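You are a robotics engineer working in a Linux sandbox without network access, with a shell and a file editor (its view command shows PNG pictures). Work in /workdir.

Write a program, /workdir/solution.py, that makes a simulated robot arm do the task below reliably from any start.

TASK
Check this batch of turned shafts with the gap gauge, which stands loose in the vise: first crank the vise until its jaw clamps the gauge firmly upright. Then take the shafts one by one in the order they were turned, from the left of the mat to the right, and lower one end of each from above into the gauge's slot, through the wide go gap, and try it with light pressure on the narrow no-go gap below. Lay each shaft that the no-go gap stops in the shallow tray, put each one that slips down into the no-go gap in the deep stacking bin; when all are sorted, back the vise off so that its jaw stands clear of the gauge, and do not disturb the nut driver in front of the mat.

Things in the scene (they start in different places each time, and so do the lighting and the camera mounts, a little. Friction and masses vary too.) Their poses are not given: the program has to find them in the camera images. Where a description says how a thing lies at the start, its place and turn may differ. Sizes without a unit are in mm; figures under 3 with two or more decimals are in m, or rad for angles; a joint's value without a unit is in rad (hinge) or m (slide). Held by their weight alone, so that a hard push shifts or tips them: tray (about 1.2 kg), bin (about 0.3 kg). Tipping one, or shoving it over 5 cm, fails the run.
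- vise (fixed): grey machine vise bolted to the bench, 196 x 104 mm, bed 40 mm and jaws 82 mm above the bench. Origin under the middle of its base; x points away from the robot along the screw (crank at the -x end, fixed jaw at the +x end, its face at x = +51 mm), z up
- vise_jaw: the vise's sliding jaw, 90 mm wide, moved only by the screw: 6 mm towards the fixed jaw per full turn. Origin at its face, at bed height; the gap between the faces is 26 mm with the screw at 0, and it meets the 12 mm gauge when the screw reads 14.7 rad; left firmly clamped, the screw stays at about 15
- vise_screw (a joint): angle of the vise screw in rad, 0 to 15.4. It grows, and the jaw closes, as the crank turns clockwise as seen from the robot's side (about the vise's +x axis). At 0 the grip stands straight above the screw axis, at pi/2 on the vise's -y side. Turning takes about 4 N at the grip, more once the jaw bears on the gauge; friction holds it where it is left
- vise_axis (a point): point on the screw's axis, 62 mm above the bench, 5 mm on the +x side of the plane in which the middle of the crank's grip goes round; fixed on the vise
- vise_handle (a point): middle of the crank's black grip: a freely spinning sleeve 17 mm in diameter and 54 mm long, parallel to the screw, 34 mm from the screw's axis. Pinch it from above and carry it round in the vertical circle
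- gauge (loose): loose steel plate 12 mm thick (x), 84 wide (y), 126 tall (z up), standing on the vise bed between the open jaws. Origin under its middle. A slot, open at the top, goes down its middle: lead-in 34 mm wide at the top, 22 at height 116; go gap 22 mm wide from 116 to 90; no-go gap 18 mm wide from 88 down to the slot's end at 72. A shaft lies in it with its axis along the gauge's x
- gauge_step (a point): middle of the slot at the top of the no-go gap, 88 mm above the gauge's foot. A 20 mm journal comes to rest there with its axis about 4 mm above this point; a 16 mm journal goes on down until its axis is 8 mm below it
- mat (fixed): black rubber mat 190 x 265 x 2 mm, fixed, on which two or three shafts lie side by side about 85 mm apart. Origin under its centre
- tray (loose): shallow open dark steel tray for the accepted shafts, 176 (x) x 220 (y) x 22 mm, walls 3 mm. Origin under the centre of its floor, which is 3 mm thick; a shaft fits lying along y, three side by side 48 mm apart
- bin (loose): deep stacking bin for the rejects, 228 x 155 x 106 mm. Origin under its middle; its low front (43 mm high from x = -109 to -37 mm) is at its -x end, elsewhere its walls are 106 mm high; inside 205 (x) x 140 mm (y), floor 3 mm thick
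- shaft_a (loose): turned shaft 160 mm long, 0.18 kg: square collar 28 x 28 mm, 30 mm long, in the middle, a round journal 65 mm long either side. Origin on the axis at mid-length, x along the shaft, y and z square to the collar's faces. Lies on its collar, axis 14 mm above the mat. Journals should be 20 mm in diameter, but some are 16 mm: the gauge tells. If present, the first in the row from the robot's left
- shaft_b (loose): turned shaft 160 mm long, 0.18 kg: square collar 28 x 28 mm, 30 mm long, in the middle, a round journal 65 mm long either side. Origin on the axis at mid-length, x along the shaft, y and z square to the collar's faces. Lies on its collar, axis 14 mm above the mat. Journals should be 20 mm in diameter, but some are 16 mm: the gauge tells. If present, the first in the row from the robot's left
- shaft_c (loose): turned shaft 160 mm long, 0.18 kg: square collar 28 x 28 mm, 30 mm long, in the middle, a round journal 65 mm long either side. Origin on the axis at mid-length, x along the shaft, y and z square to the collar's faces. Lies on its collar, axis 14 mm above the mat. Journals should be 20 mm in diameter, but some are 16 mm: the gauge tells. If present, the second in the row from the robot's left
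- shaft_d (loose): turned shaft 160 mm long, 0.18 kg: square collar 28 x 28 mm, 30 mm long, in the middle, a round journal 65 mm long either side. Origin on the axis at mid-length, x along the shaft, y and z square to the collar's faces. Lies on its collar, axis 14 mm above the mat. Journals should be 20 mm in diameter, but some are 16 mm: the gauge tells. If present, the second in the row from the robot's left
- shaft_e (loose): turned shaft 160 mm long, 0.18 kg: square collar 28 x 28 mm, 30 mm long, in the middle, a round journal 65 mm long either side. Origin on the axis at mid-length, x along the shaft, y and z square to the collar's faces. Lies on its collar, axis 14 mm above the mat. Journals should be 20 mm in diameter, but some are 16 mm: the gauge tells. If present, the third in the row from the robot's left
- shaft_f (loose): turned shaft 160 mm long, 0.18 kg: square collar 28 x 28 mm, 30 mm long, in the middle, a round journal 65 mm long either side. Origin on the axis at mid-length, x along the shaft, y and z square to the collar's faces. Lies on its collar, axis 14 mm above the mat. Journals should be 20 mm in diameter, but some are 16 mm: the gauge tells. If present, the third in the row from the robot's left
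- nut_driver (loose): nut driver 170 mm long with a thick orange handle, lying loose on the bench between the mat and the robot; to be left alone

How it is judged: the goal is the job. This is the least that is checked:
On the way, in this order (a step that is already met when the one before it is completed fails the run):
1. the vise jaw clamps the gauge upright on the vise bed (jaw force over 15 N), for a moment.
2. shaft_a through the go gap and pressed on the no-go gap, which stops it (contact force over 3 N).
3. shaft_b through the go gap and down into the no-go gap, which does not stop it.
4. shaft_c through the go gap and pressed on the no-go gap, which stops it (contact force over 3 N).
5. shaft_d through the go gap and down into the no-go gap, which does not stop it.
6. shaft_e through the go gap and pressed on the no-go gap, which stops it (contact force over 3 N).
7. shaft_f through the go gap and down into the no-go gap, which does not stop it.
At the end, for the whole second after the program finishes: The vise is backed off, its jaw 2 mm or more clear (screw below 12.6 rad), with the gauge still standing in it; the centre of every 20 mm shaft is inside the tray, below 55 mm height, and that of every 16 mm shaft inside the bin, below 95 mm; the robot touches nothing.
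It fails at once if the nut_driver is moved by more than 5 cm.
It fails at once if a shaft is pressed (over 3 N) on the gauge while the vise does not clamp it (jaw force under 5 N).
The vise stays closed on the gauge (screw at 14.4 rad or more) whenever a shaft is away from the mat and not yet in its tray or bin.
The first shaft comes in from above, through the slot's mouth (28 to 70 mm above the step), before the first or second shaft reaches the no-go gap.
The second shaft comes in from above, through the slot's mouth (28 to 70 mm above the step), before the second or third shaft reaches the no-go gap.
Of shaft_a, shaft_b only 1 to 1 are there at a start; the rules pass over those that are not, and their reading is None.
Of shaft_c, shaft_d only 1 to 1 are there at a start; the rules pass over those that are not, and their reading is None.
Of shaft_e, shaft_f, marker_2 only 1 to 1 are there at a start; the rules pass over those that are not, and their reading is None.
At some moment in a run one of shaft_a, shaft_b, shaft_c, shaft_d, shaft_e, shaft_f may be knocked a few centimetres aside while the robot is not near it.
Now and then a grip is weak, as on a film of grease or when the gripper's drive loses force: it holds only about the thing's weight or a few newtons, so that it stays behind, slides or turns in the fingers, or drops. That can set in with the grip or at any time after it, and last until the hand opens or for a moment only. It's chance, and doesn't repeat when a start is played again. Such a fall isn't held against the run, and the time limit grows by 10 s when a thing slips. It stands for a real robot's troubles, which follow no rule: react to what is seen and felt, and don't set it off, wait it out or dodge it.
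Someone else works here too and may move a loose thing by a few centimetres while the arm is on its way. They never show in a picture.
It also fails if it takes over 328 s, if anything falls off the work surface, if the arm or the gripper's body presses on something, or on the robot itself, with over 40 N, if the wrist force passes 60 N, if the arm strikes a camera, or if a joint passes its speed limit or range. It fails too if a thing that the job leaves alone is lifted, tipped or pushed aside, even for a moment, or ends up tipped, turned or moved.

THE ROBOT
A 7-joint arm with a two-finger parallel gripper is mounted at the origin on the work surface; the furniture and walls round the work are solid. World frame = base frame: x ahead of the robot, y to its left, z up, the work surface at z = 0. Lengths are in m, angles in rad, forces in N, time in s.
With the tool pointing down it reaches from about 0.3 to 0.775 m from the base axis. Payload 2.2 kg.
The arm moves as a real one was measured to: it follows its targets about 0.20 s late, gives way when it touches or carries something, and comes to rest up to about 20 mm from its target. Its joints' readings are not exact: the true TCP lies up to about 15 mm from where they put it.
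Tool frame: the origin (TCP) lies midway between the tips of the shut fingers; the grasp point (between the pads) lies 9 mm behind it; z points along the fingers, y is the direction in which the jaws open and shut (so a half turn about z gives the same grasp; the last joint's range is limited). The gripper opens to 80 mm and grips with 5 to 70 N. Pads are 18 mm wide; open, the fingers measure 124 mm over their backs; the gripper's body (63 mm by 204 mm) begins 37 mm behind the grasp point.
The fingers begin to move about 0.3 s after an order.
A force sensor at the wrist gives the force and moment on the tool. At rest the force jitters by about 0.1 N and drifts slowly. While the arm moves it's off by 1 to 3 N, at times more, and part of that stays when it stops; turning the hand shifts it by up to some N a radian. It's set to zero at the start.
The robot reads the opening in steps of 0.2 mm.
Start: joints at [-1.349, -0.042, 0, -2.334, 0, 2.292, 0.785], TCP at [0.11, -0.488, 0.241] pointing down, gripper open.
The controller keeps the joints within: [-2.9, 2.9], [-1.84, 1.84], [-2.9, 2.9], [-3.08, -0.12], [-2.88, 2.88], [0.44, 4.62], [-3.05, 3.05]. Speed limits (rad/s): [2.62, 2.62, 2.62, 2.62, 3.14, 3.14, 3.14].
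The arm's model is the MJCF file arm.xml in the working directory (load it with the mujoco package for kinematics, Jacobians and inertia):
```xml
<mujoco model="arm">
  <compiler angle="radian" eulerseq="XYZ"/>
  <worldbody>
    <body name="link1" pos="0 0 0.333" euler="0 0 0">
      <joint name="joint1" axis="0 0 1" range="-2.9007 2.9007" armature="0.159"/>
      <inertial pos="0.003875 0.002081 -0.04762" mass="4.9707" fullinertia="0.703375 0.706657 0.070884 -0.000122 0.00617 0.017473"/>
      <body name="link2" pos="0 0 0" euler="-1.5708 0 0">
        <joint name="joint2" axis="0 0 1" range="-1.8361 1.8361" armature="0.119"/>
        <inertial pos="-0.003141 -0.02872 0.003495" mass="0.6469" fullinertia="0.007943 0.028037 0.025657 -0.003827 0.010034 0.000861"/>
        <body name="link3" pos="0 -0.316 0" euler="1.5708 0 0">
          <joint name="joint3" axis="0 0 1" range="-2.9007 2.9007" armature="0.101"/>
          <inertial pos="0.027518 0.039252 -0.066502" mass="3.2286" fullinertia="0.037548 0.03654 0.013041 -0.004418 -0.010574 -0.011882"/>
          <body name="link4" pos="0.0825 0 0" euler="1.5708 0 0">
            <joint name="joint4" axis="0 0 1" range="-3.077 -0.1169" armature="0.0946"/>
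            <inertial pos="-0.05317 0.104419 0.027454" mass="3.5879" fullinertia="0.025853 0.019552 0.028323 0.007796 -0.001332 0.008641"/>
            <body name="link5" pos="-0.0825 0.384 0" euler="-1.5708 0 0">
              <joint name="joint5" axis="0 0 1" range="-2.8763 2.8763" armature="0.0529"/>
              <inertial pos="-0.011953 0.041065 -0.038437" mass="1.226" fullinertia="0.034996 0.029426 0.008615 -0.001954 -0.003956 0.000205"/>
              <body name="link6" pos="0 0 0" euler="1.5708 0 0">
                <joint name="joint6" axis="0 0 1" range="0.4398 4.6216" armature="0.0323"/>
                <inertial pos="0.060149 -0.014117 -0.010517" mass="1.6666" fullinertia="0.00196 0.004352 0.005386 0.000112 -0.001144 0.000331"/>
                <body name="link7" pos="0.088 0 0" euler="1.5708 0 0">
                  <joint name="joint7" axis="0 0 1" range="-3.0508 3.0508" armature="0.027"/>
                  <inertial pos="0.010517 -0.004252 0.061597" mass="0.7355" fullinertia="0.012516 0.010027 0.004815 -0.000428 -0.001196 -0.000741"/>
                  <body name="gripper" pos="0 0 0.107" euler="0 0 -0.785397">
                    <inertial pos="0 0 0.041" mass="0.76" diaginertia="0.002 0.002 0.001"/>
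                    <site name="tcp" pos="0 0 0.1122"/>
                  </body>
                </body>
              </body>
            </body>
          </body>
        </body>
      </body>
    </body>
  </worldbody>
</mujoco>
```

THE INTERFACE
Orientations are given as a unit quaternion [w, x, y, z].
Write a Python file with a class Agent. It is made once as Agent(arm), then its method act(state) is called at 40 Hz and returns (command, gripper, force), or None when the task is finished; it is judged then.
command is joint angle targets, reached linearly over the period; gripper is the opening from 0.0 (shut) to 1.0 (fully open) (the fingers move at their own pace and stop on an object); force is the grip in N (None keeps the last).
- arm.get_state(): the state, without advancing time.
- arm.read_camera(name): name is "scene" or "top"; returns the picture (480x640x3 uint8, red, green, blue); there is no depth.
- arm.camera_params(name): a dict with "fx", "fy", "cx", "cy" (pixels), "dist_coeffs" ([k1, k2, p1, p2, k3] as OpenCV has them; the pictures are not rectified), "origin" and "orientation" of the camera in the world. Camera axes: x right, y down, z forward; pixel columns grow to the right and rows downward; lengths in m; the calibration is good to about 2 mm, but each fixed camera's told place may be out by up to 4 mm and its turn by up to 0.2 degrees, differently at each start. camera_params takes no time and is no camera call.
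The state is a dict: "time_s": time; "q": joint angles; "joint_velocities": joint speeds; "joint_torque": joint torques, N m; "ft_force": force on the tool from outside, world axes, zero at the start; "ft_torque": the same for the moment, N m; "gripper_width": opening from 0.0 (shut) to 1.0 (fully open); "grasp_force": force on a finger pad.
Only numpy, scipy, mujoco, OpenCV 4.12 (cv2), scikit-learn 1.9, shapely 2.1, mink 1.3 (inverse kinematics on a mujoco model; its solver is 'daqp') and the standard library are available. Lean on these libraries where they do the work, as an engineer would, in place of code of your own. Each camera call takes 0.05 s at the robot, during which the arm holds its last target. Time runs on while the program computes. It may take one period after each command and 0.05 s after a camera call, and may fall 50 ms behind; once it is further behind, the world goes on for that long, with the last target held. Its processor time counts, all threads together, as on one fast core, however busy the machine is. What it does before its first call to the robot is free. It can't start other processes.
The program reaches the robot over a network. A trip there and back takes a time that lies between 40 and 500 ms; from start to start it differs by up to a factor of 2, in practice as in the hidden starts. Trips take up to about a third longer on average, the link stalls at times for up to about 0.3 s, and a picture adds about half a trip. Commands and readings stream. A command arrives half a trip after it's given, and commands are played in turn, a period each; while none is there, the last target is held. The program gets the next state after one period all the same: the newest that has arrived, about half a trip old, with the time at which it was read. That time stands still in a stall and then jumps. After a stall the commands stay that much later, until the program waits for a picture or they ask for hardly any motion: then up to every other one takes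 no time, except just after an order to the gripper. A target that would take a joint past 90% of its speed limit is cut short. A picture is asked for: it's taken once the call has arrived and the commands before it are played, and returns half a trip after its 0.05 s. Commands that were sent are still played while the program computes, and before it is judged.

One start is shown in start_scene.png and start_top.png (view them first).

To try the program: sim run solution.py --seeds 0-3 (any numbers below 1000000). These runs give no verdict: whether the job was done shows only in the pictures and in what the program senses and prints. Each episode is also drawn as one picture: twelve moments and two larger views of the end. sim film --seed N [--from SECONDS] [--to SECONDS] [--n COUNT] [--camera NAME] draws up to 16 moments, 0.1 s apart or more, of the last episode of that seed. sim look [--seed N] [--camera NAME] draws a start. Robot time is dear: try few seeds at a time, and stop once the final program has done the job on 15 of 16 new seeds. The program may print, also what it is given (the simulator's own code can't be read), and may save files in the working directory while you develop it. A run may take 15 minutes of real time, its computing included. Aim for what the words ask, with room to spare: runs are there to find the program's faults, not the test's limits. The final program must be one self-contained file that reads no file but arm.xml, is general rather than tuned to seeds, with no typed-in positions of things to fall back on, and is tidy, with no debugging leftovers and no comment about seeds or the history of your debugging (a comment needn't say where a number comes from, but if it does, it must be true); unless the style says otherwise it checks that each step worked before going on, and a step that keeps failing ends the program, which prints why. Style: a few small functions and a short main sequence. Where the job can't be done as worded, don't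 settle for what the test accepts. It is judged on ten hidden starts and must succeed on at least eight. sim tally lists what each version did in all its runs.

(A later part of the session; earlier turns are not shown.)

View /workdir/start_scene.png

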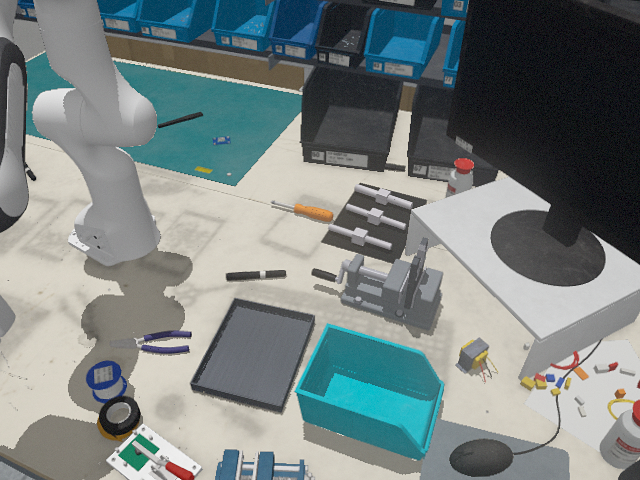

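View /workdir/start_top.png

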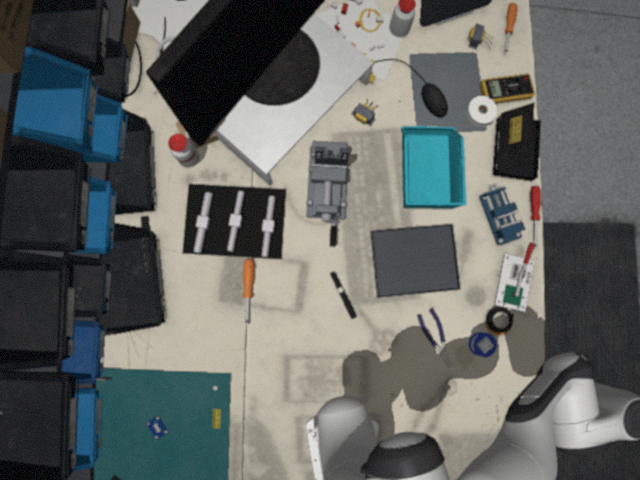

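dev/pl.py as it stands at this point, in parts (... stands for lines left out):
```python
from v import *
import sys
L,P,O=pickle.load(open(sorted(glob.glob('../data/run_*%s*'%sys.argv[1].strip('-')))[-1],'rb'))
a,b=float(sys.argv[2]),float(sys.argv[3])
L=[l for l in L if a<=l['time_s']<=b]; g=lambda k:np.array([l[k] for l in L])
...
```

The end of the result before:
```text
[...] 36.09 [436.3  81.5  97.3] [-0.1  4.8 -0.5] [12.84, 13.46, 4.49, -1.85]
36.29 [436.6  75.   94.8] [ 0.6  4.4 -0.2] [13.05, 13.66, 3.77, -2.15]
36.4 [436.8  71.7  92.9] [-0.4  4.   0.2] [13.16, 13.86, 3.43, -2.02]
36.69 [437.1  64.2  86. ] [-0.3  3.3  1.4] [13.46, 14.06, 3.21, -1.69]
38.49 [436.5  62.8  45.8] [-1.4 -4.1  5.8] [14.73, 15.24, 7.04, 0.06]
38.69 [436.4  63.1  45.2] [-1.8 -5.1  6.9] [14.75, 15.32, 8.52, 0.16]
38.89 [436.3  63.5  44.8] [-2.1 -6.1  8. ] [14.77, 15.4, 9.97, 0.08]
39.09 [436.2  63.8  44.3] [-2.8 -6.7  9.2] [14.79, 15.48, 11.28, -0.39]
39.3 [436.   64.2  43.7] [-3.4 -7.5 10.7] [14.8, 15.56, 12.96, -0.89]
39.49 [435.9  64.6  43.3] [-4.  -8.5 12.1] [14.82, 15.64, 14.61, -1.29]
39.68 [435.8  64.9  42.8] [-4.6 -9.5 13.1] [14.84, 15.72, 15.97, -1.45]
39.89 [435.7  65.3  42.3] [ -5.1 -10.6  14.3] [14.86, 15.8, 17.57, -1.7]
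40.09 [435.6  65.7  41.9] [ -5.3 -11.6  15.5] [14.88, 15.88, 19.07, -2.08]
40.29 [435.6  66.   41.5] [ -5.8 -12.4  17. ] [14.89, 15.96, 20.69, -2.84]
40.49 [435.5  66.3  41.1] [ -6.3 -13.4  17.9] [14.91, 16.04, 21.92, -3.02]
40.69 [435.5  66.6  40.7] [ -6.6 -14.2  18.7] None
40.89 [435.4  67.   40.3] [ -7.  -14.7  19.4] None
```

```bash
cd /workdir/dev; sed -i 's/^    yield from robot.move(robot.hand, limit=48., trimming=False)/&\n    yield from robot.wait(.6, limit=48., trimming=False)/' ../solution.py
./go.sh 6 dev/x2.py;  python - <<'E'
import sys; sys.path.insert(0,'..')
from solution import *
from v import glob,pickle
L,P,O=pickle.load(open(sorted(glob.glob('../data/run_*'))[-1],'rb'))
last=0
for k,l in enumerate(L):
    if l['debug'] and (l['debug'][2]>20 or l['time_s']>70): last=l['time_s']
    if l['time_s']-last<2 and k%8==0 and last: print(round(l['time_s'],2),(l['hand'][:3]*1e3).round(1),l['force'].round(1),l['debug'] and np.round(l['debug'][:4],2).tolist())
E
```

```text
seed 6: ran (128.16 s, 3.94 s of it while the program computed)
  peaks (forces smoothed over 0.04 s; joint_speed as a share of its limit): {'wrist_N': 38.43, 'joint_speed': 0.77}; upsets: ['shaft_a knocked at 19.1 s']
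  printed:
       8.7 touch 2.849
      11.3 sight [-1.43  2.48] 0.387
      13.0 sight [-0.8   4.12] 0.403
      15.9 sight [ 0.34 -5.79] 0.395
      40.5 centre [0.   2.   0.71]
      44.5 angle 14.861
      46.0 angle 14.858
      48.4 angle 14.831
      52.0 angle 14.813
      56.5 angle 14.813
      62.0 angle 14.804
      68.4 angle 14.795
      88.1 centre [-0.    1.95  1.43]
      92.9 angle 14.957
      94.6 angle 14.936
      97.0 angle 14.930
     100.4 angle 14.882
     105.2 angle 14.861
     110.6 angle 14.861
     117.1 angle 14.813
     125.5 errors [ 4.4   3.32  3.49 -4.08  1.78 -2.07  0.   -0.   -0.47  0.04] /workdir/data/run_1799223830688063582.pkl
seed 6 drawn, picture: /workdir/pics/film_41_6.png
1 run
40.32 [435.6  66.   41.4] [ -6.  -12.6  17.2] [14.89, 15.97, 20.91, -2.85]
40.52 [435.6  66.3  41. ] [ -6.3 -13.5  17.9] [14.91, 16.05, 21.99, -3.05]
40.71 [435.5  66.7  40.7] [ -6.7 -14.4  18.9] None
40.91 [435.5  67.   40.3] [ -7.  -14.9  19.7] None
41.12 [435.5  66.7  40.4] [ -5.9 -11.6  16.7] None
41.33 [435.5  66.1  41. ] [-2.  -2.6  4.2] None
41.52 [435.5  66.   41. ] [-1.1 -0.2  1.2] None
41.72 [435.5  66.   41. ] [-1.1 -0.   1.1] None
41.92 [435.5  66.   41.1] [-1.1 -0.1  1.1] None
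42.12 [435.7  65.8  41.2] [-0.5 -0.2  0.3] None
42.32 [435.9  65.7  41.2] [-0.   0.  -0.4] None
42.52 [435.9  65.6  41.2] [-0.  -0.  -0.5] None
83.17 [435.5  63.6  45.1] [-0.6 -0.1  1. ] [2.21, 2.26, 0.79, -0.55]
83.38 [435.5  63.6  45.1] [-0.2 -0.   1.2] [2.21, 2.34, 0.95, -0.69]
83.57 [435.4  63.7  45. ] [-0.4 -0.8  2.2] [2.22, 2.42, 2.2, -0.67]
83.78 [435.3  63.8  44.9] [-0.9 -1.9  3.4] [2.22, 2.5, 3.79, -0.6]
83.97 [435.3  63.9  44.8] [-1.2 -3.   4.6] [2.23, 2.58, 5.4, -0.52]
84.17 [435.2  64.   44.8] [-1.7 -4.3  5.9] [2.23, 2.66, 7.27, -0.28]
84.37 [435.1  64.2  44.7] [-1.9 -5.8  7.1] [2.23, 2.74, 9.03, 0.08]
84.58 [435.   64.2  44.6] [-2.5 -6.8  8.4] [2.24, 2.82, 10.71, 0.07]
84.78 [434.9  64.3  44.5] [-3.3 -7.4  9.9] [2.24, 2.9, 12.25, -0.48]
84.97 [434.8  64.4  44.3] [-3.8 -8.4 11.5] [2.25, 2.98, 14.08, -0.8]
85.17 [434.7  64.7  44. ] [-4.5 -9.1 12.6] [2.26, 3.06, 15.4, -1.22]
85.37 [434.6  65.   43.5] [ -4.8 -10.   14.2] [2.28, 3.14, 17.08, -1.84]
85.56 [434.5  65.4  43.1] [ -5.4 -11.2  15.2] [2.3, 3.22, 18.59, -1.92]
85.78 [434.4  65.8  42.6] [ -6.  -12.3  16.4] [2.32, 3.3, 20.13, -2.37]
85.97 [434.4  66.2  42.1] [ -6.4 -13.3  17.7] [2.33, 3.38, 21.75, -2.86]
86.17 [434.3  66.5  41.8] [ -6.8 -14.   18.6] [2.34, 3.46, 22.84, -3.29]
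86.37 [434.3  66.7  41.5] [ -7.5 -14.5  19.8] [2.36, 3.54, 23.95, -4.07]
86.56 [434.3  67.1  41.1] [ -7.8 -15.2  20.6] [2.37, 3.62, 24.97, -4.5]
86.75 [434.2  67.4  40.8] [ -8.2 -16.4  21.8] [2.39, 3.7, 26.52, -4.99]
86.97 [434.2  67.7  40.4] [ -8.8 -16.9  22.7] [2.4, 3.78, 27.43, -5.65]
87.17 [434.2  68.1  40.1] [ -9.1 -17.9  23.8] [2.41, 3.86, 28.76, -6.21]
87.37 [434.1  68.4  39.7] [ -9.4 -18.8  24.5] [2.43, 3.94, 29.86, -6.55]
87.58 [434.1  68.8  39.4] [ -9.8 -19.8  25.6] [2.44, 4.02, 31.19, -7.15]
87.78 [434.1  69.1  39.1] [-10.2 -20.7  26.5] [2.46, 4.1, 32.37, -7.81]
87.98 [434.   69.5  38.8] [-10.7 -21.7  27.3] [2.47, 4.18, 33.53, -8.28]
88.18 [434.   69.8  38.5] [-11.1 -22.6  28.2] None
88.38 [433.9  69.9  38.3] [-10.4 -22.6  28.1] None
88.58 [433.9  68.7  39.1] [ -5.3 -10.8  14.1] None
88.78 [433.9  68.4  39.5] [-0.6 -1.5  1.4] None
88.97 [433.9  68.4  39.5] [ 0.4 -0.8 -0.2] None
89.17 [433.9  68.3  39.5] [ 0.3 -0.9  0.3] None
89.38 [433.9  68.3  39.5] [ 0.  -1.   0.8] None
89.58 [433.9  68.3  39.5] [-0.3 -1.   1.2] None
89.78 [434.   68.3  39.7] [-0.1  0.   0.2] None
89.97 [434.   68.5  39.7] [ 0.  -0.  -0.1] None
```

```bash
cd /workdir; python - <<'E'
s=open('solution.py').read()
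def rep(a,b):
    global s
    assert s.count(a)==1,(s.count(a),a)
    s=s.replace(a,b)
def cut(a,b,new):
    global s
    i=s.index(a);j=s.index(b,i); s=s[:i]+new+s[j:]
rep("from scipy.optimize import least_squares\n","from scipy.optimize import least_squares, linear_sum_assignment\nfrom scipy.spatial import KDTree\n")
rep("import itertools\n","import copy\nimport itertools\n")
cut("SHAFTS = ","SHUT_FINGERS",'''CRANK = Shape([(-120, -93, -34, 12, 34, 74), (-174, -120, -37, -17, 32, 52)])    # as it stands when clamped
SHAFT = Shape([(-15, 15, -14, 14, -14, 14)], [(-80, -15, 0, 9), (15, 80, 0, 9)],
              tone=1, spots=grid(range(-72, 73, 12), [0], [0]))
FLOOR = Shape([(-2000, 2000, -2000, 2000, -100, 0)])
''')
rep("SHAFT = SHAFTS[1]\n","")
cut("        smooth = cv2.Gauss","    def project",'''        clear = np.ones(image.shape[:2], np.float32)
        for points in hidden:
            cv2.fillConvexPoly(clear, cv2.convexHull(self.project(points).astype(np.int32)), 0)
        self.cues = cv2.merge([*structure(self.image), clear])
        self.tones = (np.minimum(self.image.min(-1), .6) - .3) * clear

    def since(self, earlier):
        """This view with only what is new since an earlier one; its image shows the change."""
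        new, difference = copy.copy(self), self.image - earlier.image
        xx, _, yy = structure(difference)
        fresh = np.minimum((xx + yy) / (self.cues[..., 0] + self.cues[..., 2] + 1e-6), 1)
        new.cues = self.cues * cv2.merge([fresh, fresh, fresh, np.ones_like(fresh)])
        new.image = np.clip((np.abs(cv2.GaussianBlur(difference, (0, 0), 1)).max(-1) - .03) / .08, 0, 1)
        new.tones = new.image * (self.tones + .3) - .3
        return new

''')
rep("class View:",'''def structure(image):
    """Products xx, xy and yy of the picture's gradients, averaged over the colours."""
    smooth = cv2.GaussianBlur(image, (0, 0), .6)
    gx, gy = cv2.Sobel(smooth, -1, 1, 0) / 8, cv2.Sobel(smooth, -1, 0, 1) / 8
    return [cv2.transform(a, np.full((1, 3), 1 / 3)) for a in (gx * gx, gx * gy, gy * gy)]


class View:''')
cut("        if shape.tone:","\n\n\ndef scorer",'''        return score + .4 * shape.tone * self.sample(self.tones, to_world(poses, shape.spots)).mean(1)''')
cut("def find_shafts","# ---------------------------------------------------------------- arm",'''BAR = [(-84, 84, -22, 22, 0), (-80, 80, -9, 9, 1), (-15, 15, -14, 14, 1)]
ALL_YAWS = np.arange(-np.pi / 2, np.pi / 2, .07)


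def find_shafts(top, ground, reach, least=.62):
    """The bright bars that lie on the mat or the tray, from the robot's left to its right."""
    shafts = []
    for pose, match in candidates(top, white, BAR, ground[:3] + [0, 0, 16 * MM], reach, 2.5 * MM, ALL_YAWS):
        if match < least:
            break
        if all(SHAFT.distance(to_local(other, pose[:3])) > 8 * MM for other in shafts):
            shafts.append(fit([top], SHAFT, pose, vec(6 * MM, 3 * MM, yaw=.04))[0])
    return sorted(shafts, key=lambda shaft: -to_local(ground, shaft[:3])[1])


def unrest(poses, obstacles):
    """How far shafts in these poses float above what is under them, or sink into it."""
    along = np.arange(-78, 79, 13) * MM
    points = to_world(poses, np.outer(along, [1, 0, 0]))
    gaps = np.min([shape.distance(to_local(pose, points)) for shape, pose in obstacles], 0)
    gaps -= np.where(np.abs(along) < 15 * MM, 14 * MM, 9 * MM)
    return np.abs(gaps[:, :8].min(1)) + np.abs(gaps[:, 5:].min(1))


def fit_fallen(views, rough, obstacles):
    """Pose and score of a shaft seen from above at the rough pose, at any height and slope."""
    def at_height(pose, z):
        return pose + vec(*(views[0].eye - pose[:3]) * (z - pose[2]) / (views[0].eye[2] - pose[2]))

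    rough = fit(views[:1], SHAFT, rough, vec(24 * MM, 15 * MM, yaw=.16))[0]
    offsets = grid(np.arange(-12, 13, 4) * MM, [0], [0], [-.08, 0, .08], np.arange(-.8, .81, .07), [0])
    poses = np.concatenate([shifted(at_height(rough, z), offsets) for z in np.arange(14, 150, 4) * MM])
    costs = 10 * np.maximum(unrest(poses, obstacles) - 8 * MM, 0)
    poses, costs = poses[costs < .15], costs[costs < .15]
    if not len(poses):
        return rough, -np.inf
    best = poses[(scorer(views, SHAFT, rough)(poses) - costs).argmax()]
    return fit(views, SHAFT, best, vec(3 * MM, 3 * MM, 3 * MM, .04, .04))


def find_fallen(views, earlier, others, obstacles):
    """Where a shaft lies that was not there in the earlier views, and is none of the others."""
    changes = [view.since(before) for view, before in zip(views, earlier)]
    patches = [(-90, 90, -28, 28, 0), (-76, 76, -11, 11, 1)]
    rough = candidates(changes[0], lambda plan: plan, patches, [.5, .03, 30 * MM], .42, 4 * MM, ALL_YAWS)
    fits = [fit_fallen(changes, pose, obstacles) for pose, _ in itertools.islice(rough, 7)]
    print('fallen', *['\\n   %s %.2f' % (f[0] * vec(1e3, 1e3, 1e3, 1, 1), f[1]) for f in fits])
    fits = [f for f in fits if f[1] > .1 and all(np.linalg.norm((f[0] - o)[:3]) > 15 * MM for o in others)]
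    if not fits:
        raise Fault('cannot find the shaft')
    return max(fits, key=lambda f: f[1])[0]


class Clutter:
    """Black or coloured things, such as pens and tools, that lie about and must not be touched."""

    def __init__(self, top, things):
        points = grid(np.arange(.2, .85, 3 * MM), np.arange(-.5, .6, 3 * MM), [12 * MM])
        colours = top.sample(top.image, points[None].reshape(-1, 1, 3)[:32000]).reshape(-1, 3)

    def distance(self, points):
        aside = self.tree.query(points[..., :2])[0] - 2 * MM
        return np.maximum(aside, points[..., 2] - 22 * MM)


''')
cut("    def __init__(self, top, things):\n        points = grid(np.arange(.2","    def distance(self, points):\n        aside",'''    def __init__(self, top, things):
        points = np.moveaxis(np.mgrid[.2:.85:3 * MM, -.5:.6:3 * MM, 12 * MM:13 * MM], 0, -1)[:, :, 0]
        plan = top.sample(top.image, points)
        free = {name: np.abs(to_local(pose, points)[..., :2]) - SHAPES[name].solids[:, :2, 1].max(0)
                for name, pose in things.items()}
        beyond = {name: gap.max(-1) for name, gap in free.items()}
        coloured = (np.ptp(plan, axis=-1) > .3) & (cyan(plan) < .5)
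        dark = (grey(plan) < .25) & (np.min(list(beyond.values()), 0) > 12 * MM)
        self.tree = KDTree(points[coloured | dark][:, :2])

''')
rep("        self.opening, self.holding = MAX_OPENING, False\n","        self.opening = MAX_OPENING\n        self.held = None                # while it holds a shaft: the hand's pose in the shaft's frame\n")
rep('''        if self.holding and self.width < 10 * MM:
            self.holding = False
''','''        if self.held is not None and self.width < 10 * MM:
            self.held = None
''')
rep("self.opening, self.holding = opening, False","self.opening, self.held = opening, None")
rep('''        return links + [to_world(self.hand, PALM), to_world(self.hand, fingers)]''','''        return links + [to_world(self.hand, PALM), to_world(self.hand, fingers)]''')
cut("class Bench:","def attempt",'''class Shaft:
    def __init__(self, pose):
        self.pose = pose            # where it was last seen lying
        self.good = None            # the gauge's verdict
        self.earlier = None         # the views from before it was first lifted
        self.doubted = vec()        # where it seemed to have moved from


class Bench:
    """What is known of where things are."""

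    def __init__(self, robot):
        top, scene = self.views = [robot.look('top'), robot.look('scene')]
        things = find_things(top)
        align(scene, things)
        self.mat, self.tray, self.bin = things['mat'], things['tray'], things['bin']
        self.vise = fit(self.views, VISE, things['vise'], vec(6 * MM, 6 * MM, yaw=.04))[0]
        self.gauge = shifted(self.vise, GAUGE_FOOT)
        self.clutter = Clutter(top, things)
        self.shafts = [Shaft(pose) for pose in find_shafts(top, self.mat, .15)]    # those yet to be sorted
        self.laid = []              # poses of the shafts in the tray, in its frame
        self.rejects = 0
        self.viewpoint = None
        if len(self.shafts) not in (2, 3):
            raise Fault(f'{len(self.shafts)} shafts seen on the mat, not two or three')

    def others(self):
        """Poses of all shafts in the open but the one being sorted."""
        return [shaft.pose for shaft in self.shafts[1:]] + [shifted(self.tray, pose) for pose in self.laid]

    def obstacles(self):
        return [(VISE, self.vise), (JAW, self.vise), (CRANK, self.vise), (GAUGE, self.gauge), (TRAY, self.tray),
                (BIN, self.bin), (self.clutter, vec())] + [(SHAFT, pose) for pose in self.others()]

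    def crank_angle(self):
        angles = np.arange(0, 2 * np.pi, .02)
        centre = shifted(self.vise, CRANK_CENTRE)
        scores = scorer(self.views, GRIP, centre)(shifted(centre, crank_offset(angles)))
        if scores.max() < .2:
            raise Fault("cannot see the crank's grip")
        return angles[scores.argmax()]

    def bin_cover(self):
        """The share of the bin's floor that shafts cover."""
        floor = np.moveaxis(np.mgrid[-.1:.1:2 * MM, -.066:.066:2 * MM, .015:.016], 0, -1)[:, :, 0]
        top = self.views[0]
        return np.mean(cyan(top.sample(top.image, to_world(self.bin, floor))) < .5)


def follow(views, shape, pose):
    """Pose of a loose container that may have been pushed a few centimetres."""
    rough = fit(views, shape, pose, vec(45 * MM, 45 * MM))[0]
    return fit(views, shape, rough, vec(12 * MM, 12 * MM, yaw=.28))[0]


def survey(robot, bench):
    """Get out of the way and look at the loose things again, unless that has just been done."""
    if robot.target is bench.viewpoint:
        return
    yield from robot.travel(LOOKOUT, 10 * MM)
    bench.views, bench.viewpoint = [robot.look('top'), robot.look('scene')], robot.target
    bench.tray = follow(bench.views, TRAY, bench.tray)
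    bench.bin = follow(bench.views, BIN, bench.bin)
    bench.gauge = fit(bench.views, GAUGE, shifted(bench.vise, GAUGE_FOOT), vec(3 * MM, 30 * MM))[0]


def hand_points(opening):
    """Points on the underside of the hand, in its frame."""
    palm = grid(np.linspace(-31.5, 31.5, 5), np.linspace(-102, 102, 35), [37]) * MM
    profile = ((0, -9), (7, -9), (13, -9), (13, 5), (22, 20))
    finger = np.array([(x, y, z) for x in (-9, 0, 9) for y, z in profile]) * MM + [0, opening / 2, 0]
    return np.r_[palm, finger, finger * [1, -1, 1]]


def clearance(points, obstacles):
    """Least distance from the obstacles, for each set of points."""
    return np.min([shape.distance(to_local(pose, points)).min(-1) for shape, pose in obstacles], 0)


''')
rep("    if not robot.holding:\n","    if robot.held is None:\n")
rep('''    for pose, height in ((shifted(bench.vise, CRANK_CENTRE), SAFE_Z), (bench.gauge, .22), (bench.mat, .1)):
''','''    crank, mat = shifted(bench.vise, CRANK_CENTRE), shifted(bench.mat, vec(x=-60 * MM))
    for pose, height in ((crank, SAFE_Z), (bench.gauge, .22), (mat, .1)):
''')
rep("abs(lead - angle) > 2.6","abs(lead - angle) > 1.8")
rep('''    """Open the vise by a good half turn."""
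''','''    """Open the vise by a good half turn."""
    yield from survey(robot, bench)
''')
cut("OPENING = 46","class Agent",'''LEVER = 55 * MM             # from the collar's middle to where the gauge meets the journal
PRESS = 7.
STOPPED, THROUGH = 92 * MM, 80 * MM     # a journal's axis above the gauge's foot


def locate(bench):
    """Find the shafts again: any may have been knocked, and the first may have been dropped."""
    shaft = bench.shafts[0]
    seen = find_shafts(bench.views[0], bench.mat, .19, .55)
    known = bench.shafts[1:] if shaft.earlier else bench.shafts
    gaps = np.array([[np.linalg.norm((s.pose - pose)[:2]) for pose in seen] for s in known])
    rows, columns = linear_sum_assignment(np.minimum(gaps, .08).reshape(len(known), len(seen)) ** 2)
    found = {row: column for row, column in zip(rows, columns) if gaps[row, column] < .08}
    for row, column in found.items():
        known[row].pose = seen[column]
    spare = [pose for column, pose in enumerate(seen) if column not in found.values()
             and MAT.distance(to_local(bench.mat, pose[:3])) < 20 * MM]
    resting = bench.obstacles() + [(FLOOR, vec())]
    if not shaft.earlier:
        if 0 not in found:
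            raise Fault('cannot find the shaft on the mat')
    elif spare and unrest(np.array(spare[:1]), resting)[0] < 6 * MM:
        shaft.pose = spare[0]
    else:
        shaft.pose = find_fallen(bench.views, shaft.earlier, bench.others(), resting)


def plan_grasp(shaft, obstacles):
    """The plainest grasp with room for the hand: its pose in the shaft's frame, and the opening."""
    options = grid(np.array([0, -35, 35, -50, 50, -68, 68]) * MM, np.array([0, -4, 4]) * MM, [0, 4 * MM],
                   [0, -.3, .3, -.6, .6], [0, -.15, .15, -.35, .35], [18 * MM, 11 * MM])
    options = options[np.abs(options[:, 1]) < options[:, 5] / 2 - MM]
    costs = np.abs(options) @ [60, 50, 100, 5, 4, -60] + np.abs(options[:, 3] - shaft[4])
    best = (-np.inf,)
    for along, aside, up, pitch, roll, play in options[np.argsort(costs)]:
        held = vec(along, aside, up, 0, pitch - shaft[4], roll)
        opening = play + (20 if along else 28) * MM
        points = to_world(shifted(shaft, held), hand_points(opening))
        if points[:, 2].min() > 1 * MM and abs(held[4]) < .62:
            best = max(best, (clearance(points, obstacles), held, opening), key=lambda b: b[0])
            if best[0] > 4 * MM:
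                break
    print('grasp', best)
    if best[0] < -2 * MM:
        raise Fault('there is no room to grasp the shaft')
    return best[1:]


def check_unmoved(robot, shaft):
    """Look under the hand whether the shaft is still there; a second look from above outweighs this one."""
    seen, score = fit([robot.look('scene')], SHAFT, shaft.pose, vec(36 * MM, 36 * MM, yaw=.2))
    print('hover', to_local(shaft.pose, seen[:3]) / MM, score)
    if np.abs(seen - shaft.pose)[:2].max() > 8 * MM and np.abs(shaft.doubted - shaft.pose)[:2].max() > 4 * MM:
        shaft.doubted = shaft.pose
        raise Fault('the shaft has been moved')


def pick(robot, bench, shaft):
    """Grasp the shaft; only a square grip on the collar will do for the gauge."""
    held, robot.opening = plan_grasp(shaft.pose, bench.obstacles())
    grasp = shifted(shaft.pose, held)
    on_mat = MAT.distance(to_local(bench.mat, shaft.pose[:3])) < 18 * MM and abs(shaft.pose[4]) < .08
    plain = on_mat and not held[[0, 4]].any()
    yield from robot.travel(grasp + vec(z=60 * MM), 3 * MM)
    if on_mat:
        check_unmoved(robot, shaft)
    yield from robot.move(grasp + vec(z=2 * MM), .05, limit=8.)
    if plain and not held[5] and not robot.knows_mat:
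        yield from touch_down(robot, 2 * MM)
        robot.knows_mat = True
    yield from robot.move(grasp)
    yield from robot.settle()
    shaft.earlier = shaft.earlier or bench.views
    yield from robot.grip(0.)
    print('width', robot.width / MM, (robot.hand - grasp) / MM)
    if robot.width < 12 * MM:
        raise Fault('the fingers closed on nothing')
    robot.held, robot.lift = held, (robot.hand - shaft.pose)[2]
    if not plain or abs(robot.width - 27.5 * MM) > 1.5 * MM:
        raise Fault('this grip is only good for laying the shaft back on the mat')


def lay_down(robot, hand, slack):
    """Lower the held shaft at the hand pose until it bears, which may be up to slack higher, and let go."""
    yield from robot.move(hand + vec(z=slack), .08, limit=10.)
    yield from robot.settle(3 * MM)
    bears = yield from robot.lower(hand[2] - 8 * MM, speed=.02)
    print('laid', bears, (robot.hand - hand) / MM)
    yield from robot.grip(robot.width + 8 * MM)
    yield from robot.move(robot.target + vec(z=40 * MM), .06)


def put_back(robot, bench):
    """Lay the held shaft on the freest part of the mat, to grasp it afresh."""
    spots = shifted(bench.mat, grid([-10 * MM], np.arange(95, -60, -10) * MM, [16 * MM], [0], [0], [0]))
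    points = np.r_[hand_points(46 * MM), SHAFT.spots - [0, 0, 8 * MM]]
    spot = spots[np.minimum(clearance(to_world(spots, points), bench.obstacles()), 20 * MM).argmax()]
    hand = shifted(spot, robot.held * [1, 0, 1, 0, 1, 0])
    yield from robot.travel(hand + vec(z=70 * MM), 5 * MM)
    yield from lay_down(robot, hand, 55 * MM)


def journal_in_hand(robot):
    """Where the part of the journal that goes into the gauge is seen, against where it should be."""
    seen, score = fit([robot.look('scene')], SHAFT, robot.hand, vec(21 * MM, 0, 12 * MM, pitch=.64))
    ahead = vec(x=LEVER)
    along, _, up = to_local(robot.hand, shifted(seen, ahead)[:3]) - ahead[:3]
    print('inhand', along / MM, up / MM, (seen - robot.hand)[4], score)
    if abs(along) > 10 * MM or abs(up) > 8 * MM:
        raise Fault('the shaft has shifted in the fingers')
    return up


def press_in_slot(robot, bench):
    """Sink, giving way sideways, until the journal is pressed on something; returns its height."""
    sideways = rotation(bench.gauge)[:2, 1]
    pressed = 0.
    for _ in range(round(16 / DT)):
        height = robot.hand[2] - robot.lift - bench.gauge[2]
        push, load = robot.force[:2] @ sideways, robot.force[2]
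        pressed = pressed + DT if load > PRESS - 1.5 and abs(push) < 2 else 0.
        if pressed > .6 or height < THROUGH - 6 * MM:
            return height
        sink = np.clip(2.5 * MM * (PRESS - load), -.01, .02 if height > STOPPED + 18 * MM else .01)
        give = 2.5 * MM * (push - np.clip(push, -.7, .7))
        robot.debug = (height, push, load, sink, give, 0, 0, 0)
        yield from robot.step(robot.target + DT * vec(*sideways * give, -sink),
                              trimming=np.linalg.norm(robot.force) < 1.5)
    raise Fault('the journal does not settle in the slot')


def try_in_gauge(robot, bench):
    """Lower a journal into the slot and press lightly; tells whether the no-go gap stops it."""
    above = shifted(bench.gauge, vec(x=-LEVER, z=148 * MM))
    before_gauge = shifted(above, vec(x=-45 * MM, z=7 * MM))
    yield from robot.travel(before_gauge, 3 * MM)
    before = journal_in_hand(robot)
    yield from robot.move(above, limit=8.)
    yield from robot.settle()
    height = yield from press_in_slot(robot, bench)
    print('height', height / MM, robot.force, to_local(above, robot.hand[:3]) / MM)
    yield from robot.move(robot.target + vec(z=SAFE_Z - robot.target[2]), .06)
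    yield from robot.travel(before_gauge, 3 * MM)
    if abs(journal_in_hand(robot) - before) > 4.5 * MM:
        raise Fault('the shaft turned in the fingers while it was pressed')
    if min(abs(height + MM - STOPPED), abs(height + MM - THROUGH)) > 4 * MM:
        raise Fault(f'the journal came to rest at {height / MM:.0f} mm, neither on the no-go gap nor in it')
    return bool(height > (STOPPED + THROUGH) / 2 - MM)


def tray_spot(bench):
    """A place for a shaft along the tray, nearest to the robot, with room for the hand."""
    offsets = grid(np.arange(-52, 53, 4) * MM, [-14 * MM, 0, 14 * MM], [17 * MM], np.arange(-2, 3) * .15, [0], [0])
    spots = shifted(bench.tray, offsets - vec(yaw=np.pi / 2))
    points = np.r_[hand_points(30 * MM), grid(range(-80, 81, 20), [-10, 10], [0]) * MM]
    room = clearance(to_world(spots, points), [o for o in bench.obstacles() if o[0] is not bench.clutter])
    k = np.argmax(30 * np.minimum(room, 7 * MM) - offsets[:, 0] - .2 * np.abs(offsets[:, 3]))
    print('spot', offsets[k] / MM, room[k] / MM)
    return spots[k]


def lay_in_tray(robot, bench):
    yield from robot.move(shifted(robot.target, vec(x=-70 * MM)))       # round the bin, not over it
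    yield from robot.travel(tray_spot(bench) + vec(z=.12), 10 * MM)
    was = bench.tray
    bench.tray = follow([robot.look('top'), robot.look('scene')], TRAY, bench.tray)
    print('tray', (bench.tray - was) / MM)
    spot = tray_spot(bench)
    yield from robot.move(spot + vec(z=.11))
    yield from lay_down(robot, spot, 25 * MM)
    yield from survey(robot, bench)
    laid = find_shafts(bench.views[0], bench.tray, 70 * MM)
    print('in tray', len(laid))
    if len(laid) <= len(bench.laid):
        raise Fault('the shaft is not seen in the tray')
    bench.laid = [np.r_[to_local(bench.tray, pose[:3]), (pose - bench.tray)[3:]] for pose in laid]


def put_in_bin(robot, bench):
    """Let go as deep in the bin as its rim lets the hand reach."""
    cover = bench.bin_cover()
    spot = vec(y=(-18, 18, 0)[bench.rejects] * MM, z=78 * MM)
    yield from robot.travel(shifted(bench.bin, spot + vec(z=80 * MM)), 10 * MM)
    was = bench.bin
    bench.bin = follow([robot.look('top'), robot.look('scene')], BIN, bench.bin)
    print('bin', (bench.bin - was) / MM)
    yield from robot.move(shifted(bench.bin, spot + vec(z=70 * MM)), .1)
    yield from robot.move(shifted(bench.bin, spot), .06, limit=8.)
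    yield from robot.settle(5 * MM)
    yield from robot.grip(44 * MM)
    yield from survey(robot, bench)
    print('cover', cover, bench.bin_cover())
    if bench.bin_cover() < cover + .025:
        raise Fault('the shaft is not seen in the bin')
    bench.rejects += 1


def lies_sorted(bench, shaft):
    """Whether a shaft that was let go of has come to rest where the gauge sends it; notes it if so."""
    if shaft.good is None:
        return False
    container, inside = (bench.tray, (75, 97, 45)) if shaft.good else (bench.bin, (100, 68, 85))
    local = to_local(container, shaft.pose[:3])
    if (np.abs(local) > np.array(inside) * MM).any():
        return False
    if shaft.good:
        bench.laid.append(np.r_[local, (shaft.pose - container)[3:]])
    else:
        bench.rejects += 1
    return True


def sort_shaft(robot, bench):
    """Gauge the first of the remaining shafts and put it away, from whatever state the last try left."""
    shaft = bench.shafts[0]
    if robot.held is not None:
        yield from put_back(robot, bench)
    yield from survey(robot, bench)
    locate(bench)
    if lies_sorted(bench, shaft):
        return
    yield from pick(robot, bench, shaft)
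    if shaft.good is None:
        shaft.good = yield from try_in_gauge(robot, bench)
        print('GOOD' if shaft.good else 'REJECT')
    yield from (lay_in_tray if shaft.good else put_in_bin)(robot, bench)


def job(robot):
    bench = Bench(robot)
    yield from attempt(robot, 'calibrating', lambda: calibrate(robot, bench))
    yield from attempt(robot, 'clamping the gauge', lambda: clamp(robot, bench), 5)
    while bench.shafts:
        yield from attempt(robot, 'sorting a shaft', lambda: sort_shaft(robot, bench), 8)
        bench.shafts.pop(0)
    yield from attempt(robot, 'backing the vise off', lambda: back_off(robot, bench), 5)


''')
rep("        self.sightings = []\n","        self.sightings, self.knows_mat = [], False\n")
open('solution.py','w').write(s)
E
cd dev; cat >> tail.py <<'E'
_B = Bench.__init__
def _dia(v, p):
    g = np.moveaxis(np.mgrid[-70:71:2, -18:18.1:.5, 0:1], 0, -1)[:, :, 0] * MM; g = g[np.abs(g[:, 0, 0]) > .024]
    pr = v.sample(v.image, to_world(p, g)).mean((0, 2)); lo = pr[[0, -1]].mean()
    return round(float(((pr - lo) > (pr.max() - lo) * .4).sum() * .5), 1)
def _init(s, robot):
    _B(s, robot); print('DIAMETERS', [_dia(s.views[0], x.pose) for x in s.shafts]); _S['bench'] = s
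Bench.__init__ = _init
E
cat > t8.py <<'E'
exec(open('../solution.py').read()); exec(open('tail.py').read())
from v import load,save
import time
ims=[]
class R:
    def look(s,n): return View(d[n][0],dict(d[n+'_p']))
for i in range(32):
    d=load(i); t=time.process_time(); b=Bench(R()); t=time.process_time()-t
    n=len(find_shafts(b.views[0],b.mat,.19,.55)); print(i,t,n,len(find_shafts(b.views[0],b.tray,.07)),b.bin_cover())
    while b.shafts: plan_grasp(b.shafts[0].pose,b.obstacles()); b.shafts.pop(0)
    for k in range(3):
        p=tray_spot(b); b.laid.append(np.r_[to_local(b.tray,p[:3]),(p-b.tray)[3:]])
    im=d['top'][0].copy(); P=b.clutter.tree.data; uv=b.views[0].project(np.c_[P,P[:,0]*0+.012]).round().astype(int); im[uv[:,1],uv[:,0]]=(255,0,255); ims.append(im[60:380,120:540])
save('t',np.vstack([np.hstack(ims[i:i+4]) for i in (0,16,20,24)]))
E
python t8.py | sed 's/^ *0.0 //; s/np.float64//g; s/array//; s/  */ /g' | tr '\n' ' ' | sed 's/DIAMETERS/\n/g; s/(\[0. 0. 0. 0. 0. 0.\])/-/g; s/\(\.[0-9]\{3\}\)[0-9]*/\1/g; s/(\[0., 0., 0., 0., 0., 0.\])/-/g'
```

View /workdir/pics/t.png

```text

 [19.0, 19.0] 0 3.064 2 0 0.008 grasp ((0.019), -, (0.046)) grasp ((0.031), -, (0.046)) spot [-48. -14. 17. 0. 0. 0.] 9.000 spot [ 0. 14. 17. 0. 0. 0.] 7.211 spot [ 48. 14. 17. 150. 0. 0.] 4.969 
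 [16.5, 19.5] 1 3.183 2 0 0.000 grasp ((0.023), -, (0.046)) grasp ((0.031), -, (0.046)) spot [-48. -14. 17. 0. 0. 0.] 9.000 spot [ 0. 14. 17. 0. 0. 0.] 7.211 spot [ 44. -14. 17. -300. 0. 0.] 5.591 
 [21.0, 17.0] 2 3.185 2 0 0.000 grasp ((0.022), -, (0.046)) grasp ((0.031), -, (0.046)) spot [-48. -14. 17. 0. 0. 0.] 9.000 spot [ 0. 14. 17. 0. 0. 0.] 7.211 spot [ 48. -14. 17. 0. 0. 0.] 7.211 
 [17.0, 20.0, 17.0] 3 2.981 3 0 0.000 grasp ((0.022), -, (0.046)) grasp ((0.022), -, (0.046)) grasp ((0.020), -, (0.046)) spot [-48. -14. 17. 0. 0. 0.] 9.000 spot [ 0. 14. 17. 0. 0. 0.] 7.211 spot [48. 14. 17. 0. 0. 0.] 6.000 
 [17.5, 16.5] 4 3.053 2 0 0.003 grasp ((0.023), -, (0.046)) grasp ((0.031), -, (0.046)) spot [-48. -14. 17. 0. 0. 0.] 9.000 spot [ 0. 14. 17. 0. 0. 0.] 7.211 spot [ 36. -14. 17. 0. 0. 0.] -1.000 
 [19.5, 16.0] 5 3.159 2 0 0.000 grasp ((0.023), -, (0.046)) grasp ((0.031), -, (0.046)) spot [-48. -14. 17. 0. 0. 0.] 9.000 spot [ 0. 14. 17. 0. 0. 0.] 7.211 spot [ 48. -14. 17. -150. 0. 0.] 6.000 
 [17.0, 20.0, 17.0] 6 3.108 3 0 0.013 grasp ((0.023), -, (0.046)) grasp ((0.023), -, (0.046)) grasp ((0.070), -, (0.046)) spot [-48. -14. 17. 0. 0. 0.] 9.000 spot [ 0. 14. 17. 0. 0. 0.] 7.211 spot [-48. -14. 17. 0. 0. 0.] -4.000 
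 [20.0, 20.0, 20.0] 7 3.116 3 0 0.000 grasp ((0.022), -, (0.046)) grasp ((0.023), -, (0.046)) grasp ((0.078), -, (0.046)) spot [-48. -14. 17. 0. 0. 0.] 9.000 spot [ 0. 14. 17. 0. 0. 0.] 7.211 spot [ 44. -14. 17. 0. 0. 0.] 4.183 
 [20.0, 16.0] 8 3.032 2 0 0.013 grasp ((0.023), -, (0.046)) grasp ((0.026), -, (0.046)) spot [-48. -14. 17. 0. 0. 0.] 9.000 spot [ 0. 14. 17. 0. 0. 0.] 7.211 spot [-48. -14. 17. 0. 0. 0.] -4.000 
 [16.5, 16.0, 20.0] 9 3.109 3 0 0.004 grasp ((0.012), -, (0.046)) grasp ((0.022), -, (0.046)) grasp ((0.051), -, (0.046)) spot [-48. -14. 17. 0. 0. 0.] 9.000 spot [ 0. 14. 17. 0. 0. 0.] 7.211 spot [ 40. -14. 17. 0. 0. 0.] 0.881 
 [21.5, 21.5, 18.0] 10 2.935 3 0 0.000 grasp ((0.022), -, (0.046)) grasp ((0.022), -, (0.046)) grasp ((0.010), -, (0.046)) spot [-48. -14. 17. 0. 0. 0.] 9.000 spot [ 0. 14. 17. 0. 0. 0.] 7.211 spot [ 36. -14. 17. 0. 0. 0.] -1.000 
 [19.5, 16.5] 11 3.040 2 0 0.001 grasp ((0.015), -, (0.046)) grasp ((0.031), -, (0.046)) spot [-48. -14. 17. 0. 0. 0.] 9.000 spot [ 0. 14. 17. 0. 0. 0.] 7.211 spot [-48. -14. 17. 0. 0. 0.] -4.000 
 [18.0, 18.0] 12 3.019 2 0 0.002 grasp ((0.020), -, (0.046)) grasp ((0.031), -, (0.046)) spot [-48. -14. 17. 0. 0. 0.] 9.000 spot [ 0. 14. 17. 0. 0. 0.] 7.211 spot [-48. 14. 17. 0. 0. 0.] -4.000 
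 [19.5, 19.5] 13 3.023 2 0 0.000 grasp ((0.022), -, (0.046)) grasp ((0.031), -, (0.046)) spot [-48. -14. 17. 0. 0. 0.] 9.000 spot [ 0. 14. 17. 0. 0. 0.] 7.211 spot [ 36. -14. 17. 0. 0. 0.] -1.000 
 [17.0, 20.5] 14 2.984 2 0 0.000 grasp ((0.023), -, (0.046)) grasp ((0.031), -, (0.046)) spot [-48. -14. 17. 0. 0. 0.] 9.000 spot [ 0. 14. 17. 0. 0. 0.] 7.211 spot [-48. 0. 17. 0. 0. 0.] -4.000 
 [16.5, 16.0, 16.0] 15 3.047 3 0 0.024 grasp ((0.023), -, (0.046)) grasp ((0.023), -, (0.046)) grasp ((0.070), -, (0.046)) spot [-48. -14. 17. 0. 0. 0.] 9.000 spot [ 0. 14. 17. 0. 0. 0.] 7.211 spot [-48. -14. 17. 0. 0. 0.] -4.000 
 [19.0, 15.0, 16.0] 16 3.086 3 0 0.001 grasp ((0.022), -, (0.046)) grasp ((0.019), -, (0.046)) grasp ((0.009), ([-0.04, 0. , 0. , 0. , 0. , -0.35]), (0.031)) spot [-48. -14. 17. 0. 0. 0.] 9.000 spot [ 0. 14. 17. 0. 0. 0.] 7.211 spot [ 48. -14. 17. -150. 0. 0.] 6.000 
 [17.0, 16.5, 20.0] 17 3.088 3 0 0.001 grasp ((0.021), -, (0.046)) grasp ((0.022), -, (0.046)) grasp ((0.074), -, (0.046)) spot [-48. -14. 17. 0. 0. 0.] 9.000 spot [ 0. 14. 17. 0. 0. 0.] 7.211 spot [-48. -14. 17. 0. 0. 0.] -4.000 
 [16.0, 17.0, 17.0] 18 3.122 3 0 0.007 grasp ((0.020), -, (0.046)) grasp ((0.023), -, (0.046)) grasp ((0.081), -, (0.046)) spot [-48. -14. 17. 0. 0. 0.] 9.000 spot [ 0. 14. 17. 0. 0. 0.] 7.211 spot [ 40. -14. 17. 0. 0. 0.] 3.000 
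 [15.5, 19.0] 19 3.007 2 0 0.004 grasp ((0.023), -, (0.046)) grasp ((0.031), -, (0.046)) spot [-48. -14. 17. 0. 0. 0.] 9.000 spot [ 0. 14. 17. 0. 0. 0.] 7.211 spot [-48. -14. 17. 0. 0. 0.] -4.000 
 [20.5, 16.5, 20.5] 20 3.033 3 0 0.000 grasp ((0.020), -, (0.046)) grasp ((0.019), -, (0.046)) grasp ((0.077), -, (0.046)) spot [-48. -14. 17. 0. 0. 0.] 9.000 spot [ 0. 14. 17. 0. 0. 0.] 7.211 spot [-48. -14. 17. 0. 0. 0.] -4.000 
 [15.5, 15.0, 15.0] 21 3.051 3 0 0.001 grasp ((0.023), -, (0.046)) grasp ((0.023), -, (0.046)) grasp ((0.073), -, (0.046)) spot [-48. -14. 17. 0. 0. 0.] 9.000 spot [ 0. 14. 17. 0. 0. 0.] 7.211 spot [-48. -14. 17. 0. 0. 0.] -4.000 
 [16.5, 17.0, 21.0] 22 3.042 3 0 0.020 grasp ((0.012), -, (0.046)) grasp ((0.023), -, (0.046)) grasp ((0.067), -, (0.046)) spot [-48. -14. 17. 0. 0. 0.] 9.000 spot [ 0. 14. 17. 0. 0. 0.] 7.211 spot [-48. -14. 17. 0. 0. 0.] -4.000 
 [16.5, 19.5, 17.0] 23 3.012 3 0 0.000 grasp ((0.022), -, (0.046)) grasp ((0.023), -, (0.046)) grasp ((0.030), -, (0.046)) spot [-48. -14. 17. 0. 0. 0.] 9.000 spot [ 0. 14. 17. 0. 0. 0.] 7.211 spot [-48. -14. 17. 0. 0. 0.] -4.000 
 [16.5, 19.5, 16.0] 24 3.065 3 0 0.059 grasp ((0.022), -, (0.046)) grasp ((0.022), -, (0.046)) grasp ((0.078), -, (0.046)) spot [-48. -14. 17. 0. 0. 0.] 9.000 spot [ 0. 14. 17. 0. 0. 0.] 7.211 spot [ 40. -14. 17. 0. 0. 0.] 3.000 
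 [19.0, 19.0, 16.0] 25 2.972 3 0 0.043 grasp ((0.014), -, (0.046)) grasp ((0.023), -, (0.046)) grasp ((0.033), -, (0.046)) spot [-48. -14. 17. 0. 0. 0.] 9.000 spot [ 0. 14. 17. 0. 0. 0.] 7.211 spot [-48. 0. 17. 0. 0. 0.] -4.000 
 [17.5, 21.0, 17.5] 26 2.945 3 0 0.012 grasp ((0.022), -, (0.046)) grasp ((0.023), -, (0.046)) grasp ((0.065), -, (0.046)) spot [-48. -14. 17. 0. 0. 0.] 9.000 spot [ 0. 14. 17. 0. 0. 0.] 7.211 spot [ 40. -14. 17. 0. 0. 0.] -0.852 
 [20.0, 20.0] 27 3.024 3 0 0.001 grasp ((0.023), -, (0.046)) grasp ((0.031), -, (0.046)) spot [-48. -14. 17. 0. 0. 0.] 9.000 spot [ 0. 14. 17. 0. 0. 0.] 7.211 spot [-48. 14. 17. 0. 0. 0.] -4.000 
 [16.0, 19.0] 28 3.128 2 0 0.000 grasp ((0.023), -, (0.046)) grasp ((0.014), -, (0.046)) spot [-48. -14. 17. 0. 0. 0.] 9.000 spot [ 0. 14. 17. 0. 0. 0.] 7.211 spot [-48. -14. 17. 0. 0. 0.] -4.000 
 [17.0, 20.5] 29 3.026 2 0 0.006 grasp ((0.023), -, (0.046)) grasp ((0.031), -, (0.046)) spot [-48. -14. 17. 0. 0. 0.] 9.000 spot [ 0. 14. 17. 0. 0. 0.] 7.211 spot [ 48. -14. 17. 0. 0. 0.] 7.211 
 [20.5, 16.5, 17.0] 30 3.021 4 0 0.002 grasp ((0.015), -, (0.046)) grasp ((0.022), -, (0.046)) grasp ((0.050), -, (0.046)) spot [-48. -14. 17. 0. 0. 0.] 9.000 spot [ 0. 14. 17. 0. 0. 0.] 7.211 spot [-48. -14. 17. 0. 0. 0.] -4.000 
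 [19.5, 19.0, 19.5] 31 3.045 3 0 0.002 grasp ((0.023), -, (0.046)) grasp ((0.022), -, (0.046)) grasp ((0.030), -, (0.046)) spot [-48. -14. 17. 0. 0. 0.] 9.000 spot [ 0. 14. 17. 0. 0. 0.] 7.211 spot [ 48. -14. 17. 0. 0. 0.] 7.211
```

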